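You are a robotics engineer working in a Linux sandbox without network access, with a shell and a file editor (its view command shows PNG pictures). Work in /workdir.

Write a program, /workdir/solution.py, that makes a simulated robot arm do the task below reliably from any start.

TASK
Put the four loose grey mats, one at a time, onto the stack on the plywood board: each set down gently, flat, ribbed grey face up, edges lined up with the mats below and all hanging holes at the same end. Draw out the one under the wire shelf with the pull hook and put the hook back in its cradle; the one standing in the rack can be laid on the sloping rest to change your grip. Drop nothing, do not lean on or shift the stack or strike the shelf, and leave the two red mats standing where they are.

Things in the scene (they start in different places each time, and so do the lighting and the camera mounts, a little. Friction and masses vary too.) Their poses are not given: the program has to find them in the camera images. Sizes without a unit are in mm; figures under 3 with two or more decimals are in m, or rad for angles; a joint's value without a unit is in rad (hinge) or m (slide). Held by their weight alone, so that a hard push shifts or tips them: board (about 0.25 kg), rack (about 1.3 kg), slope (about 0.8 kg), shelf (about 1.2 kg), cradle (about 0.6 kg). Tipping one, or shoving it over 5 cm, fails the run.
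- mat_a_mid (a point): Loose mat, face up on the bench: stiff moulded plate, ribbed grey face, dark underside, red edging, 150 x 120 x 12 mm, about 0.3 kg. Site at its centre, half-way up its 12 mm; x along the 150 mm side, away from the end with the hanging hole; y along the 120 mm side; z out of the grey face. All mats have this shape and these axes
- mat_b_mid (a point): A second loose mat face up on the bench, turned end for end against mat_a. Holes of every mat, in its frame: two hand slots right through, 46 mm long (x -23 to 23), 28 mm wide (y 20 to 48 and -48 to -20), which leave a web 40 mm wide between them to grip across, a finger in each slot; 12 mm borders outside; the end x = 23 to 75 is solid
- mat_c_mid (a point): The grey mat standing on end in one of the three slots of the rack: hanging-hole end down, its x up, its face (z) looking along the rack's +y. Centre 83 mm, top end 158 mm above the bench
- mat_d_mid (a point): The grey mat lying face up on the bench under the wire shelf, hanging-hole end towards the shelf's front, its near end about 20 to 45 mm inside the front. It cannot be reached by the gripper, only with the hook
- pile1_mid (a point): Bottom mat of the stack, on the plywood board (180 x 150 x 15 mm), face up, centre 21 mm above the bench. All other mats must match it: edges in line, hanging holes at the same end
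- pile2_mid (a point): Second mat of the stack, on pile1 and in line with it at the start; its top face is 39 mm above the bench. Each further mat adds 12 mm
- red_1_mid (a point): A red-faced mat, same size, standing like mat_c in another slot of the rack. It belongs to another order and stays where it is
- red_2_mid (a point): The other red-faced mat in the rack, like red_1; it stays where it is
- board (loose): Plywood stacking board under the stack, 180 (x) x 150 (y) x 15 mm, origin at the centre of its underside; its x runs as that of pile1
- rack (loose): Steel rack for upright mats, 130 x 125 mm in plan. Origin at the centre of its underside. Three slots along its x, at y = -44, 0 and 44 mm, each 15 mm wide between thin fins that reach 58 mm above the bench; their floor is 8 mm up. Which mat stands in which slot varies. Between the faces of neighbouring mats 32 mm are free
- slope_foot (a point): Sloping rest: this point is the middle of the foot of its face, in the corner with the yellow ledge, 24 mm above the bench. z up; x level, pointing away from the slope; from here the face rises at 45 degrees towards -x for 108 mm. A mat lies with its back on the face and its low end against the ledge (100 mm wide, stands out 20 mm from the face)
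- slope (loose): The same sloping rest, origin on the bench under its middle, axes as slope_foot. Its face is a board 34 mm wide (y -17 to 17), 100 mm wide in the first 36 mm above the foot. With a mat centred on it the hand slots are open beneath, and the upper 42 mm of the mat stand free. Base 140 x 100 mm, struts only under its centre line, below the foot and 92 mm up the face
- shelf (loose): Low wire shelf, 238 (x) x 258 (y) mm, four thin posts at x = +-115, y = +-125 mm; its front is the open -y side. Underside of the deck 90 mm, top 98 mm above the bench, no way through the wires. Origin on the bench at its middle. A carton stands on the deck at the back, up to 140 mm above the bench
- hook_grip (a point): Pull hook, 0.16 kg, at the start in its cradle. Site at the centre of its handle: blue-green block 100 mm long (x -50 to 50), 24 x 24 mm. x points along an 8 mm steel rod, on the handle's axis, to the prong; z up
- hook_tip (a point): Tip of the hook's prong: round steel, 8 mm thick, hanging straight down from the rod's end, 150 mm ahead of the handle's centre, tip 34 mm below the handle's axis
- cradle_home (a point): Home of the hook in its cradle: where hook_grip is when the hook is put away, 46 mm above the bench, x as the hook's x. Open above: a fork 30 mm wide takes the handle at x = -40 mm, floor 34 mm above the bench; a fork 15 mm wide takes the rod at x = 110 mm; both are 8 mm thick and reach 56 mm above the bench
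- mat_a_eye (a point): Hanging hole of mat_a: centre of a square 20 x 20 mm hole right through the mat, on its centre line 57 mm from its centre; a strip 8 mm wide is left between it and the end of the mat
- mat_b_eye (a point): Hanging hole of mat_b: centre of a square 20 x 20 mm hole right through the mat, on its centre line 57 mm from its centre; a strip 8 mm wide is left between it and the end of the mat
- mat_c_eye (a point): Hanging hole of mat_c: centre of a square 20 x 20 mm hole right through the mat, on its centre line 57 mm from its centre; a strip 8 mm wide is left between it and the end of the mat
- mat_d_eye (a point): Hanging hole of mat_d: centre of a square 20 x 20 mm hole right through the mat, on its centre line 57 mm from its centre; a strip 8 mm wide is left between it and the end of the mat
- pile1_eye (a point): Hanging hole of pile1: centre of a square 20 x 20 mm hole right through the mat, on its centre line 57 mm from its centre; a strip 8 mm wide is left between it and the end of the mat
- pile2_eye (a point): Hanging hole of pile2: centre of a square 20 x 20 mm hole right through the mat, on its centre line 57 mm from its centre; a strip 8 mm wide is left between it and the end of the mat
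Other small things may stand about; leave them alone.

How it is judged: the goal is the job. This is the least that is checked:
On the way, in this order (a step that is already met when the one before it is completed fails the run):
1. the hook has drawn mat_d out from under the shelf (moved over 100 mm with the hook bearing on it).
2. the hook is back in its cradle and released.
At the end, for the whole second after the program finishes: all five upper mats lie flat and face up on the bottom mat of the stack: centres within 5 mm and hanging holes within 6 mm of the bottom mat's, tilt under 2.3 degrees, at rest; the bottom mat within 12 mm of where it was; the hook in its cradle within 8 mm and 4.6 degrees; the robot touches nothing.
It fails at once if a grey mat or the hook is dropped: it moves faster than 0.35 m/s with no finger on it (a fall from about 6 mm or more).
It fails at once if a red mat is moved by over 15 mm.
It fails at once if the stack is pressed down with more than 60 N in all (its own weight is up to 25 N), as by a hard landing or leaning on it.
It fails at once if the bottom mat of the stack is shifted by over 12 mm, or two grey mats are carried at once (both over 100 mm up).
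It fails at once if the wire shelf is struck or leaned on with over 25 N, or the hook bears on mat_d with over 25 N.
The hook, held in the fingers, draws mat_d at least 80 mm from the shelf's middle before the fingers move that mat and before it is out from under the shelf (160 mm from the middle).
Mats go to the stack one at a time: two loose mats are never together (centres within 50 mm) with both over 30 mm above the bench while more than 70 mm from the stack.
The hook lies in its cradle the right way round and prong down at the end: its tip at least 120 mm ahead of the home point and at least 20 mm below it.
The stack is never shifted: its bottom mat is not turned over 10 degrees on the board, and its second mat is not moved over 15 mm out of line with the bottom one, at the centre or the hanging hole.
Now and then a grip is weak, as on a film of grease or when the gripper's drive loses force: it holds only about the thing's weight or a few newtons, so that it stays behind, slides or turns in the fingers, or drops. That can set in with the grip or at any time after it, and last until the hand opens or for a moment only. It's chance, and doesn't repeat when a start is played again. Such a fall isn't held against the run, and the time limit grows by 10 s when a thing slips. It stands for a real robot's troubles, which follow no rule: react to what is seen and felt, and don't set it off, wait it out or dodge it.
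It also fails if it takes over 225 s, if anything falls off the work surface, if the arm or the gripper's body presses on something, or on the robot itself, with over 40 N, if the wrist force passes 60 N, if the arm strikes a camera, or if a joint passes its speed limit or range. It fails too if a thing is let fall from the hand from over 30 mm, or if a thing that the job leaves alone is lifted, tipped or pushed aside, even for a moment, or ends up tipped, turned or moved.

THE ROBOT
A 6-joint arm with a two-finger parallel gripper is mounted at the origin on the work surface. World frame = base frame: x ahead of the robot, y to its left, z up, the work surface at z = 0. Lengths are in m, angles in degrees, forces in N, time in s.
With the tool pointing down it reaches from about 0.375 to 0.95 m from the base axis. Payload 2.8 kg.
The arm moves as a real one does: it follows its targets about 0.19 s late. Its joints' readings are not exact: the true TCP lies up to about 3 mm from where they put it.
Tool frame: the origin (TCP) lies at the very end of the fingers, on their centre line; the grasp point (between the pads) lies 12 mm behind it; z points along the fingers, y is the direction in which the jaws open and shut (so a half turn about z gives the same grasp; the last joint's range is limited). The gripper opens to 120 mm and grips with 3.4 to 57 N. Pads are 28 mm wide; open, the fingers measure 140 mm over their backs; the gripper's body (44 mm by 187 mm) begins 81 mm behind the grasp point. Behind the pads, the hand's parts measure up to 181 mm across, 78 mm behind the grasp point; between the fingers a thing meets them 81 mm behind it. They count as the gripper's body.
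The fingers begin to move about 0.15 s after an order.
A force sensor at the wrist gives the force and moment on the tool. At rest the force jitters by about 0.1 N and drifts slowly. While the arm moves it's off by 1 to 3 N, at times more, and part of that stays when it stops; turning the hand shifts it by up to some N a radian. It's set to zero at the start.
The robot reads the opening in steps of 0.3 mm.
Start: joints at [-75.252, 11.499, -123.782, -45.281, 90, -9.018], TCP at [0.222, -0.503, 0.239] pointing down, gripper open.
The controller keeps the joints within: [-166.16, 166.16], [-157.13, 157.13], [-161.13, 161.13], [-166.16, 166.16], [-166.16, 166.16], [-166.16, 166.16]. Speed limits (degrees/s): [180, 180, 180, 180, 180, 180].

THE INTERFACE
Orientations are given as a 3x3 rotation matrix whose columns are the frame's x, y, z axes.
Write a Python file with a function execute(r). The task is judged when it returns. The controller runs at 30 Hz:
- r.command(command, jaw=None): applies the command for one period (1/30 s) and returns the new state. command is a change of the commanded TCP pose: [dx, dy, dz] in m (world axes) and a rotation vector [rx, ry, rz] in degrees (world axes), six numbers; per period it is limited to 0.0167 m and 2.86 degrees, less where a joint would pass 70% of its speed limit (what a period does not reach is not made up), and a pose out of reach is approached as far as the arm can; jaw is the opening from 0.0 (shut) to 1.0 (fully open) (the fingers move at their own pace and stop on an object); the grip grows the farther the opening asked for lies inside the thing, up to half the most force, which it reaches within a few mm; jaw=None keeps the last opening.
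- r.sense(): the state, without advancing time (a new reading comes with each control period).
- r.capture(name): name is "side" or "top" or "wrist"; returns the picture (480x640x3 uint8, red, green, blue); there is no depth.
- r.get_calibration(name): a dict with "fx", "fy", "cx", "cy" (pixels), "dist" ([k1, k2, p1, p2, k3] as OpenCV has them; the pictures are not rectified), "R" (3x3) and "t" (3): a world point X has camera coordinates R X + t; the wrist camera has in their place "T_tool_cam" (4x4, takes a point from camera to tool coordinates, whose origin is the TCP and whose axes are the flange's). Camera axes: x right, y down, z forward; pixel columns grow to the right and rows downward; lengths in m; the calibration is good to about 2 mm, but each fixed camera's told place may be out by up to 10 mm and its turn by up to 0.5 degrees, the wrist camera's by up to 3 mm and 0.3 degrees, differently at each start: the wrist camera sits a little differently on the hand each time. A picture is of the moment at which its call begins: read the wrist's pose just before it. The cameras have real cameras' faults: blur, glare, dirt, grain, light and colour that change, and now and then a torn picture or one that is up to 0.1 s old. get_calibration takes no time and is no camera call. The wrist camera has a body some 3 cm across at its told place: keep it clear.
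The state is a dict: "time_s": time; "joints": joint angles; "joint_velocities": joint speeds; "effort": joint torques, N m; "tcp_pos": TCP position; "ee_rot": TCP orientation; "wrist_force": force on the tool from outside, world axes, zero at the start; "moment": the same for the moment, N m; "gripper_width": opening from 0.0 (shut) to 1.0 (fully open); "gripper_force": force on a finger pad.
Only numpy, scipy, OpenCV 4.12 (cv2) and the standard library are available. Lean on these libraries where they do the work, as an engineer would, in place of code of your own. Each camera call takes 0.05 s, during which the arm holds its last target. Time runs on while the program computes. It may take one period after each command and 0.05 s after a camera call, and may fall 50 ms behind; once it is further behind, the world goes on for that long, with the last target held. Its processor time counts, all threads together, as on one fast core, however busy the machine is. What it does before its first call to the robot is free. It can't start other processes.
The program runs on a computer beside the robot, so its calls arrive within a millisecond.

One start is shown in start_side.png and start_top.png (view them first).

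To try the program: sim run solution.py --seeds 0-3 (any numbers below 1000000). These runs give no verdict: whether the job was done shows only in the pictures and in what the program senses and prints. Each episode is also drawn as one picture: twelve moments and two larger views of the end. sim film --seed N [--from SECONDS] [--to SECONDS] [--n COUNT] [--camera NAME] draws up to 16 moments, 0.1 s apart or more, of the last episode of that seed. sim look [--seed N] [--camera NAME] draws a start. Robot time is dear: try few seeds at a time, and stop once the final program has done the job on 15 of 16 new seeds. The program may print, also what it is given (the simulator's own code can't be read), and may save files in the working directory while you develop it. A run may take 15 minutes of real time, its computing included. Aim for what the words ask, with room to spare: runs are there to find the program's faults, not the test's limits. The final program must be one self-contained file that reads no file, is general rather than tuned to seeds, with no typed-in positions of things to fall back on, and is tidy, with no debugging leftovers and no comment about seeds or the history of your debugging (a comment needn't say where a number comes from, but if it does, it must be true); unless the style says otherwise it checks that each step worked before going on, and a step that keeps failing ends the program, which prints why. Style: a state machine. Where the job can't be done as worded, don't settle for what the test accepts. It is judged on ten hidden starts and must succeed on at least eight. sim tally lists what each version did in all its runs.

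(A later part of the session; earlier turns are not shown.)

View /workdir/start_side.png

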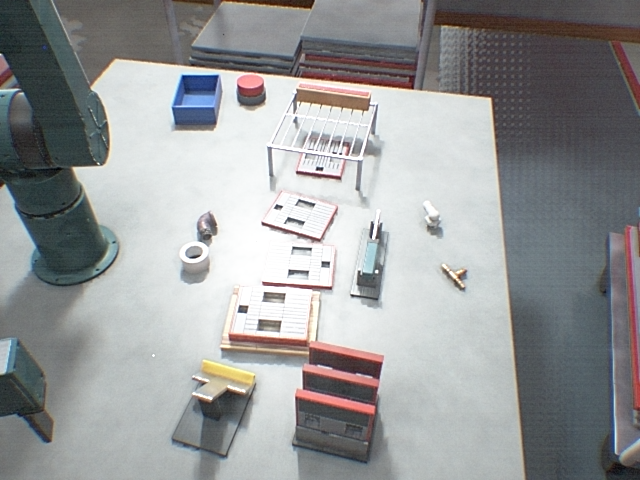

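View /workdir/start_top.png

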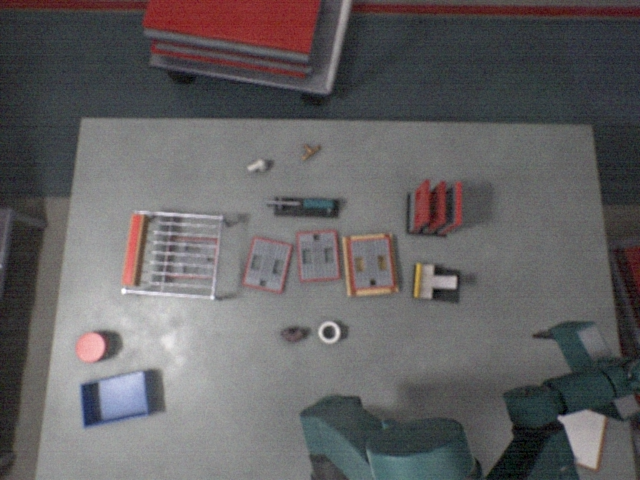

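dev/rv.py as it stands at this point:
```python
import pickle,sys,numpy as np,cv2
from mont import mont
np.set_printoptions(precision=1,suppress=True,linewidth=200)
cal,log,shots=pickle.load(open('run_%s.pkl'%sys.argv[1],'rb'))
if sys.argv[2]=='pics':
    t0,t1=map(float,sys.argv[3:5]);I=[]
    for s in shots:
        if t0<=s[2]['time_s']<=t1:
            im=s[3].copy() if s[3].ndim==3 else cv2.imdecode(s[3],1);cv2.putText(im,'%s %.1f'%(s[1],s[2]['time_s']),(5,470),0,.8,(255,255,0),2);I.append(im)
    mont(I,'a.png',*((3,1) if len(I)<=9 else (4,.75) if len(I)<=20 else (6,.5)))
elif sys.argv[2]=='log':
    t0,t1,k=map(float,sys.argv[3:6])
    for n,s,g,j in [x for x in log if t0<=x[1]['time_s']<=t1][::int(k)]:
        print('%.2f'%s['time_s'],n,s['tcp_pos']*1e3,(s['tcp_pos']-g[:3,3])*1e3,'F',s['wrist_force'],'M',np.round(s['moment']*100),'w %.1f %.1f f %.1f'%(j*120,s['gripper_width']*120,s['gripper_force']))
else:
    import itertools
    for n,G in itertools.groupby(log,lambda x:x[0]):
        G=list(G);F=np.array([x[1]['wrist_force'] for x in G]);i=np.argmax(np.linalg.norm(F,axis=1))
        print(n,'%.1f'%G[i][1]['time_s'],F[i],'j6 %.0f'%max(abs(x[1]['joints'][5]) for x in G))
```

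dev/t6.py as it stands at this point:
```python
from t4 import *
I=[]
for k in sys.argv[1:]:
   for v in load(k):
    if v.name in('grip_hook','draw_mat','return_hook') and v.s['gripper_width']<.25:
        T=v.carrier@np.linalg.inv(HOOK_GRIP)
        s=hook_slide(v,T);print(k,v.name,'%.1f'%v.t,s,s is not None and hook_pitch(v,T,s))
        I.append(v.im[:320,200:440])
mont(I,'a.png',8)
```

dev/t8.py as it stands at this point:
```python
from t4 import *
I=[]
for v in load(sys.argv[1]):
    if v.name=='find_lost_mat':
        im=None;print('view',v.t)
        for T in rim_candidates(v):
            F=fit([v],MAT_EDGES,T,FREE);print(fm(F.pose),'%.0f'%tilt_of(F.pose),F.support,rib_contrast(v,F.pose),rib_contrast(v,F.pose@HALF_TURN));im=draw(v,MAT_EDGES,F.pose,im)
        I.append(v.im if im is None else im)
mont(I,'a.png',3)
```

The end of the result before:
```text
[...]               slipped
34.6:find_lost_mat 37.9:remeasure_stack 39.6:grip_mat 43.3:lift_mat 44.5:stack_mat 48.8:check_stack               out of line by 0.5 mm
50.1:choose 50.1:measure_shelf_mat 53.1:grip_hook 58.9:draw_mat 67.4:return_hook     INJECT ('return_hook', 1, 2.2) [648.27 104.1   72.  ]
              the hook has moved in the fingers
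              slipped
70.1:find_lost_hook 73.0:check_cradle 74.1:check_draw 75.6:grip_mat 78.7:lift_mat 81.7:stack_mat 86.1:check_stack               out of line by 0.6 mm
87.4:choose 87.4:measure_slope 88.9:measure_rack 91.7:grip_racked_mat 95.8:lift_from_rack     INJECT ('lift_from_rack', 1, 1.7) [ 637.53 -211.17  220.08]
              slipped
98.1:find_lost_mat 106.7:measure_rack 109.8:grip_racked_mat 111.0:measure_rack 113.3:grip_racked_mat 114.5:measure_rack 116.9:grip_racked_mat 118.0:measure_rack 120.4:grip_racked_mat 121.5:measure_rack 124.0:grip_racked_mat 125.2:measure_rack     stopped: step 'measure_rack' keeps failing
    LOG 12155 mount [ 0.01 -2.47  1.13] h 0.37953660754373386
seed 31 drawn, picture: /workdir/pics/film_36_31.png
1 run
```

```bash
cd /workdir/dev; python3 rv.py 5812 f | tr '\n' ';'; python3 rv.py 5812 log 63 70.5 5; python3 t6.py 5812 12155;python3 t8.py 12155; cp a.png b.png; python3 rv.py 5812 pics 59 80; cp a.png c.png;  python3 rv.py 5812 pics 100 117; python3 rv.py 5812 log 107 115 8
```

View /workdir/dev/b.png

View /workdir/dev/c.png

View /workdir/dev/a.png

```text
calibrate 2.0 [-2.7 -2.3 -0.2] j6 105;measure_bench_mats 9.7 [-1.1 -2.4  3.6] j6 105;grip_mat 14.7 [-3.4  0.6  8.3] j6 10;lift_mat 19.2 [ 0.7  1.1 -5.2] j6 150;stack_mat 21.5 [ 2.4  1.  -4.5] j6 154;find_lost_mat 26.3 [ 0.9 -3.3  2.1] j6 154;grip_mat 27.9 [ 0.8 -1.6  3.7] j6 27;lift_mat 31.9 [ 0.6 -0.6 -3.4] j6 27;stack_mat 34.8 [-1.3  0.2  4.2] j6 27;check_stack 36.3 [-2.3  0.7  2.7] j6 26;grip_mat 37.5 [ 1.9 -2.6  3.6] j6 26;lift_mat 42.4 [ 0.   2.2 -4.1] j6 17;stack_mat 43.0 [ 1.  -0.1 -5.3] j6 26;check_stack 47.5 [ 2.4 -0.9 -1.8] j6 26;measure_shelf_mat 49.7 [ 4.9 -0.2  1.8] j6 64;grip_hook 52.5 [ 0.2 -4.   1.1] j6 107;draw_mat 65.6 [0.2 1.6 5.1] j6 107;return_hook 69.8 [-3.3 -1.7 16.2] j6 109;find_lost_hook 69.8 [-5.  -1.2 21.3] j6 110;check_cradle 73.0 [2.1 1.2 4.2] j6 104;check_draw 74.1 [ 1.6 -2.8  2.3] j6 104;measure_shelf_mat 77.0 [ 1.2 -3.2 -1.5] j6 74;check_draw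 79.1 [-0.8 -0.2  3.8] j6 68;grip_mat 81.4 [ 0.2 -0.8 -4.6] j6 68;lift_mat 86.2 [-0.3 -1.8 -4.7] j6 71;stack_mat 88.7 [ 0.2 -2.  -4. ] j6 29;check_stack 92.1 [ 0.4  0.3 -2.4] j6 26;measure_slope 93.5 [1.9 2.6 1.8] j6 40;measure_rack 95.1 [-2.9  1.8 -1. ] j6 40;grip_racked_mat 98.7 [-0.6  0.7  2.8] j6 24;lift_from_rack 103.5 [ 0.6 -0.3 -3.5] j6 27;lay_on_slope 105.8 [ 1.   0.1 -5.1] j6 65;grip_mat 116.4 [-3.5 -1.2 -0.2] j6 68;lift_mat 120.9 [ 0.1 -0.9 -3.6] j6 58;stack_mat 125.0 [ 1.2  0.9 -3. ] j6 27;check_stack 128.3 [1.  2.2 2.9] j6 26;finish 129.6 [-0.6 -0.6  1.9] j6 26;63.00 draw_mat [489.7 242.   27.4] [ 1.  11.1  0.2] F [ 0.1 -0.6 -1.6] M [-27.  -1.   0.] w 10.1 23.9 f 28.5
63.17 draw_mat [489.6 228.8  27.4] [ 0.5 11.2  0.2] F [ 0.1  0.5 -0.2] M [-21.  -1.   1.] w 10.1 23.9 f 28.5
63.33 draw_mat [489.7 215.4  27.2] [ 0.2 11.1 -0. ] F [ 0.7  0.2 -1.4] M [-20.  -2.   0.] w 10.1 23.9 f 28.5
63.50 draw_mat [489.8 202.1  27.1] [-0.  11.1 -0.2] F [-1.3  0.7 -1.3] M [-20.  -2.   0.] w 10.1 23.9 f 28.5
63.67 draw_mat [490.1 188.9  27. ] [-0.1 11.1 -0.2] F [-0.3  0.7 -0.6] M [-20.  -1.   0.] w 25.3 23.9 f 28.5
63.83 draw_mat [490.6 175.4  27.1] [ 0.  11.  -0.1] F [ 0.5 -0.6  0.6] M [-26.  -1.   1.] w 25.3 24.8 f 0.0
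64.00 draw_mat [491.1 162.3  27.1] [ 0.1 11.1 -0.1] F [ 0.9 -0.3  1.6] M [-25.  -6.  -2.] w 10.1 25.3 f 0.1
64.17 draw_mat [491.1 149.5  27.1] [-0.2 11.7 -0.1] F [-0.5  0.5  0.8] M [-7.  3.  2.] w 10.1 23.0 f 28.5
64.33 draw_mat [491.5 136.3  27.1] [-0.2 11.7 -0.1] F [-0.2  0.4  0.9] M [-8. -0.  0.] w 10.1 23.0 f 28.5
64.50 draw_mat [491.9 123.1  27.1] [-0.2 11.8 -0.1] F [0.4 0.3 0.9] M [-5.  1.  1.] w 10.1 23.0 f 28.5
64.67 draw_mat [492.4 109.5  27.1] [-0.1 11.5 -0.1] F [1.3 1.5 1.2] M [-2.  1. -0.] w 10.1 23.0 f 28.5
64.83 draw_mat [492.8  96.1  27.1] [-0.1 11.4 -0.1] F [0.1 0.2 0.8] M [ 3.  1. -1.] w 10.1 23.0 f 28.5
65.00 draw_mat [493.1  82.8  27.1] [-0.1 10.9 -0.2] F [-0.6  0.6  2.8] M [7. 1. 1.] w 10.1 23.0 f 28.5
65.17 draw_mat [493.2  71.2  27.1] [-0.2  6.  -0.2] F [-0.1  0.1  3. ] M [11.  1.  0.] w 10.1 23.0 f 28.5
65.33 draw_mat [493.1  66.3  27. ] [-0.3  1.5 -0.2] F [0.3 1.2 3.3] M [21.  1. -0.] w 10.1 23.0 f 28.5
65.50 draw_mat [493.1  65.5  27. ] [-0.3  0.6 -0.2] F [0.3 1.5 4.8] M [33. -0. -2.] w 10.1 23.0 f 28.5
65.67 draw_mat [493.   65.4  27. ] [-0.3 -2.7 -0.2] F [0.3 1.5 4.9] M [36.  1. -2.] w 10.1 23.0 f 28.5
65.83 return_hook [493.1  65.4  27. ] [-0.1 -4.4 -0.3] F [0.5 0.6 5.1] M [23. -5.  2.] w 10.1 23.0 f 28.5
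66.00 return_hook [492.9  65.5  27.1] [-0.4 -4.3 -4. ] F [0.2 0.  0.5] M [-20.  -8.   0.] w 10.1 23.0 f 28.5
66.17 return_hook [493.7  66.6  31.1] [ 0.5 -3.2 -4.9] F [ 0.1 -1.2 -1.3] M [-40.  -4.   1.] w 10.1 23.0 f 28.5
66.33 return_hook [493.1  68.1  36. ] [-0.1 -1.7 -4.9] F [ 0.5 -1.1 -0.6] M [-39.  -3.   1.] w 10.1 23.0 f 28.5
66.50 return_hook [493.2  69.1  41.2] [-0.1 -0.7 -4.5] F [ 0.9 -0.3 -1.2] M [-40.  -1.   1.] w 10.1 23.0 f 28.5
66.67 return_hook [493.4  69.5  45.3] [ 0.1 -0.3 -2.7] F [ 0.4  0.  -0.8] M [-39.  -3.   1.] w 10.1 23.0 f 28.5
66.83 return_hook [492.1  69.8  51.5] [ -1.2  -0.  -15.5] F [-0.2  0.4 -2. ] M [-42.   0.   2.] w 10.1 23.0 f 28.5
67.00 return_hook [494.2  69.6  67. ] [ 0.6 -0.3 -3.7] F [-0.3 -0.  -1.4] M [-37.  -4.   1.] w 10.1 23.0 f 28.5
67.17 return_hook [492.   71.2  68. ] [-16.6  -1.8  -2.7] F [-1.2 -1.2 -0.7] M [-41.  14.   7.] w 10.1 23.0 f 28.5
67.33 return_hook [515.5  75.1  72.4] [-30.6  -6.1   1.7] F [-0.2 -1.2 -1.6] M [-40.  -2.   0.] w 10.1 23.0 f 28.5
67.50 return_hook [551.2  83.   72.3] [-35.7  -7.    1.6] F [ 0.7  0.6 -0.3] M [-40.  -3.   1.] w 10.1 23.0 f 28.5
67.67 return_hook [590.8  91.9  72.2] [-35.4  -6.6   1.5] F [2.5 0.7 1.1] M [-40.  -7.   0.] w 10.1 23.0 f 28.5
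67.83 return_hook [626.3  99.8  72.4] [-20.3  -3.    1.6] F [ 1.   0.2 -2.1] M [-38. -17.  -3.] w 10.1 23.0 f 28.5
68.00 return_hook [642.1 103.6  72. ] [-5.8  0.5  1.3] F [ 0.5  0.1 -1. ] M [-35. -13.  -1.] w 10.1 23.0 f 28.5
68.17 return_hook [645.8 103.5  70.8] [-2.1  0.4  0.1] F [ 0.5 -0.4 -0.9] M [-39.  -8.  -0.] w 10.1 23.0 f 28.5
68.38 return_hook [647.2 103.2  70.4] [-0.7  0.1 -0.3] F [ 0.4 -0.2 -1. ] M [-39.  -8.   0.] w 10.1 23.0 f 28.5
68.60 return_hook [647.7 103.1  70.3] [-0.2  0.  -0.4] F [ 0.5 -0.4 -0.9] M [-39.  -7.   1.] w 10.1 23.0 f 28.5
68.77 return_hook [647.7 103.   70.2] [-2.6 13.  -0.5] F [ 0.1 -0.2 -1.1] M [-36.  -7.   1.] w 10.1 23.0 f 28.5
68.93 return_hook [650.3  91.8  70.4] [-1.   6.7 -0.3] F [ 1.3 -1.5 -0.6] M [-47. -11.   0.] w 10.1 23.0 f 28.5
69.10 return_hook [650.9  86.9  70.3] [-0.3  1.8 -0.4] F [ 0.6 -0.3 -1.2] M [-42.  -8.   1.] w 10.1 23.0 f 28.5
69.27 return_hook [651.1  85.7  70.3] [-0.1  0.6  0.9] F [ 0.6 -0.2 -1.1] M [-39.  -8.   0.] w 10.1 23.0 f 28.5
69.43 return_hook [649.9  85.4  66.4] [-1.3  0.3  4.5] F [-0.  -0.2 -0.4] M [-39.  -9.  -0.] w 10.1 23.0 f 28.5
69.60 return_hook [650.1  85.2  59.3] [-1.1  0.2  5.4] F [-1.1 -0.1 -0.5] M [-35.  -2.   2.] w 10.1 23.0 f 28.5
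69.77 return_hook [654.1  85.5  55.6] [2.9 0.4 8.4] F [-3.3 -1.7 16.2] M [ 44. 100.  23.] w 10.1 23.0 f 28.5
69.93 find_lost_hook [656.   85.6  55.6] [ 3.3  0.1 -0.4] F [-4.   0.4 15.1] M [ 70. 106.  32.] w 10.1 23.0 f 28.5
70.10 find_lost_hook [656.1  85.6  55.6] [ 3.4  0.1 -0.4] F [-3.7  0.4 14.6] M [62. 95. 30.] w 13.1 23.0 f 28.5
70.27 find_lost_hook [656.   85.6  55.5] [ 3.4  0.1 -0.5] F [-3.4  0.3 14.8] M [61. 96. 30.] w 28.1 23.0 f 28.5
70.43 find_lost_hook [653.2  84.6  52.4] [ 0.6 -0.9 -3.6] F [-0.4 -0.3 -1.3] M [-29.  -8.  -1.] w 43.1 27.3 f 0.4
5812 draw_mat 58.4 -0.08492382317528069 0.0
5812 draw_mat 60.2 0.0007786818968611442 0.0
5812 return_hook 68.3 18.300873742656748 None
5812 return_hook 68.5 18.325864459713372 None
12155 draw_mat 60.1 -0.02566934949513211 0.0
12155 draw_mat 61.9 0.015757569705094454 0.0
12155 return_hook 69.8 0.09765985633730878 5.0
12155 return_hook 70.0 0.7769458390638775 14.75
view 37.8667
[476.21  19.45   3.2    0.15   0.31 177.45] 0 [1. 1. 1. 1.] -0.0033618808 0.36284086
[476.21  19.45   3.18   0.18   0.29 177.45] 0 [1. 1. 1. 1.] -0.0033474565 0.36212587
[ 488.51 -120.74   44.78   -0.61   -0.43  179.98] 0 [1. 1. 1. 1.] -0.004318118 0.36341333
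view 100.725
view 102.875
view 105.0583
[ 487.44 -120.22   68.15   -0.46   -0.82 -179.97] 1 [1. 1. 1. 1.] -0.0049690604 0.40332347
[ 487.45 -120.22   68.15   -0.47   -0.82 -179.97] 1 [1. 1. 1. 1.] -0.0049794316 0.4033114
view 106.7083
107.00 lay_on_slope [ 422.1 -367.2  146.6] [ 0.8  6.1 -2.6] F [-0.6 -0.8 -2.2] M [-106.    9.   -1.] w 0.0 12.1 f 28.3
107.27 lay_on_slope [ 421.3 -379.   151.1] [ 0.6  4.1 -1.9] F [-0.2  0.2 -1.7] M [-107.   10.   -0.] w 0.0 12.1 f 28.3
107.53 lay_on_slope [ 420.8 -382.7  152.5] [ 0.   0.4 -0.6] F [ 0.2  0.2 -2.1] M [-105.   10.    0.] w 0.0 12.1 f 28.3
107.80 lay_on_slope [ 420.7 -383.3  152.4] [0.1 0.7 0.2] F [-0.  -0.2 -1.6] M [-104.    9.   -0.] w 0.0 12.1 f 28.3
108.07 lay_on_slope [ 420.5 -384.3  151.3] [-0.   0.8  0.2] F [-0.3  0.2 -1.6] M [-100.    9.    1.] w 0.0 12.1 f 28.3
108.33 lay_on_slope [ 420.5 -385.   150.3] [0.  1.2 0.3] F [-0.4  0.8 -0.4] M [-61.   4.   1.] w 0.0 11.8 f 28.3
108.60 lay_on_slope [ 420.4 -385.5  149.5] [-0.1  0.3 -0.9] F [ 0.3  1.7 -0.2] M [-33.  -5.  -2.] w 0.0 11.8 f 28.4
108.87 lay_on_slope [ 420.4 -385.6  149.5] [-0.2 -0.7  0.1] F [0.5 1.4 0. ] M [-26.  -7.  -4.] w 0.0 11.8 f 28.4
109.13 lay_on_slope [ 420.9 -386.4  148.9] [ 0.2 -2.7  0.6] F [0.6 1.3 1.3] M [-11.  -2.  -5.] w 0.0 11.8 f 28.5
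109.40 lay_on_slope [ 419.8 -384.4  146.9] [-0.9 -1.8 -0.3] F [0.  1.2 0.8] M [-8. -8. -3.] w 0.0 11.8 f 28.5
109.67 lay_on_slope [ 419.8 -382.8  145.5] [-1.1 -1.3 -0.6] F [-0.4  0.8  0.3] M [-27.  -1.   2.] w 0.0 11.8 f 28.5
109.93 lay_on_slope [ 420.1 -381.2  144.2] [-0.9 -0.9 -0.7] F [ 0.2  0.6 -0.6] M [-60.   1.   2.] w 0.0 11.8 f 28.5
110.20 lay_on_slope [ 420.5 -379.9  143.3] [-0.5 -0.7 -0.5] F [ 0.  -0.2 -1.5] M [-95.   7.   0.] w 0.0 11.8 f 28.5
110.47 lay_on_slope [ 421.  -378.8  142.9] [-0.2 -0.7  0.3] F [ 0.   0.1 -2.4] M [-104.   10.    0.] w 0.0 11.8 f 28.5
110.73 lay_on_slope [ 421.2 -377.7  142. ] [-0.1 -0.7  0.4] F [ 0. -0. -2.] M [-104.   10.    0.] w 0.0 11.8 f 28.5
111.00 lay_on_slope [ 421.3 -376.6  140.9] [-0.  -0.7  0.5] F [-0.2 -0.4 -1.8] M [-105.    9.    0.] w 0.0 11.8 f 28.5
111.27 lay_on_slope [ 421.5 -375.5  140. ] [ 0.  -0.7  0.6] F [ 0.  -0.3 -1.9] M [-105.    9.    0.] w 0.0 11.8 f 28.5
111.53 lay_on_slope [ 421.6 -374.4  138.9] [ 0.  -0.8  0.7] F [ 0.1 -0.4 -1.7] M [-105.   10.   -0.] w 0.0 11.8 f 28.5
111.80 lay_on_slope [ 421.7 -373.3  137.9] [ 0.  -0.8  0.8] F [-0.1 -0.5 -1.6] M [-105.    9.    0.] w 0.0 11.8 f 28.5
112.07 lay_on_slope [ 421.8 -372.3  137. ] [ 0.1 -0.9  1. ] F [-0.  -0.3 -1.8] M [-104.    9.    0.] w 0.0 11.8 f 28.5
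112.33 lay_on_slope [ 421.9 -371.2  136. ] [ 0.1 -0.9  1.1] F [ 0.2 -0.6 -2.1] M [-103.   10.   -0.] w 0.0 11.8 f 28.5
112.60 lay_on_slope [ 422.1 -370.1  134.9] [ 0.2 -1.   1.3] F [-0.   0.2 -1.7] M [-103.   10.    1.] w 0.0 11.8 f 28.5
112.87 lay_on_slope [ 421.9 -368.7  132.9] [-0.1 -0.7  0.3] F [-0.3 -0.3 -1.5] M [-105.   11.    1.] w 0.0 11.8 f 28.5
113.13 lay_on_slope [ 422.  -367.6  131.7] [-0.1 -0.7  0.2] F [ 0.2 -0.1 -1.6] M [-105.   10.   -0.] w 0.0 11.8 f 28.5
113.40 lay_on_slope [ 422.2 -366.4  130.5] [-0.1 -0.6  0.2] F [ 0.   0.  -2.1] M [-105.    9.   -0.] w 0.0 11.8 f 28.5
113.67 lay_on_slope [ 422.3 -365.3  129.5] [-0.  -0.6  0.3] F [ 0.  -0.3 -1.9] M [-105.    9.   -0.] w 0.0 11.8 f 28.5
113.93 lay_on_slope [ 422.4 -364.1  128.4] [ 0.  -0.2 -0.1] F [ 0.  -0.5 -1.9] M [-104.    9.   -0.] w 0.0 11.8 f 28.5
114.20 lay_on_slope [ 422.4 -364.   128.2] [ 0.  -0.  -0.3] F [ 0.2 -0.4 -1.8] M [-105.   10.   -0.] w 12.0 11.8 f 28.5
114.47 lay_on_slope [ 422.8 -364.2  128.6] [ 0.4 -0.2  0.1] F [ 0.7 -0.6  0.5] M [-59.   3.  -2.] w 34.0 19.9 f 0.0
114.73 lay_on_slope [ 422.7 -364.   128.4] [ 0.3  0.5 -0.7] F [ 0.1 -0.3  0.4] M [-59.   6.   1.] w 34.0 34.0 f 0.0
115.00 lay_on_slope [ 423.3 -367.8  134.2] [  2.5  14.6 -12.9] F [ 0.3  1.4 -0.2] M [-57.   3.  -1.] w 34.0 34.0 f 0.0
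```

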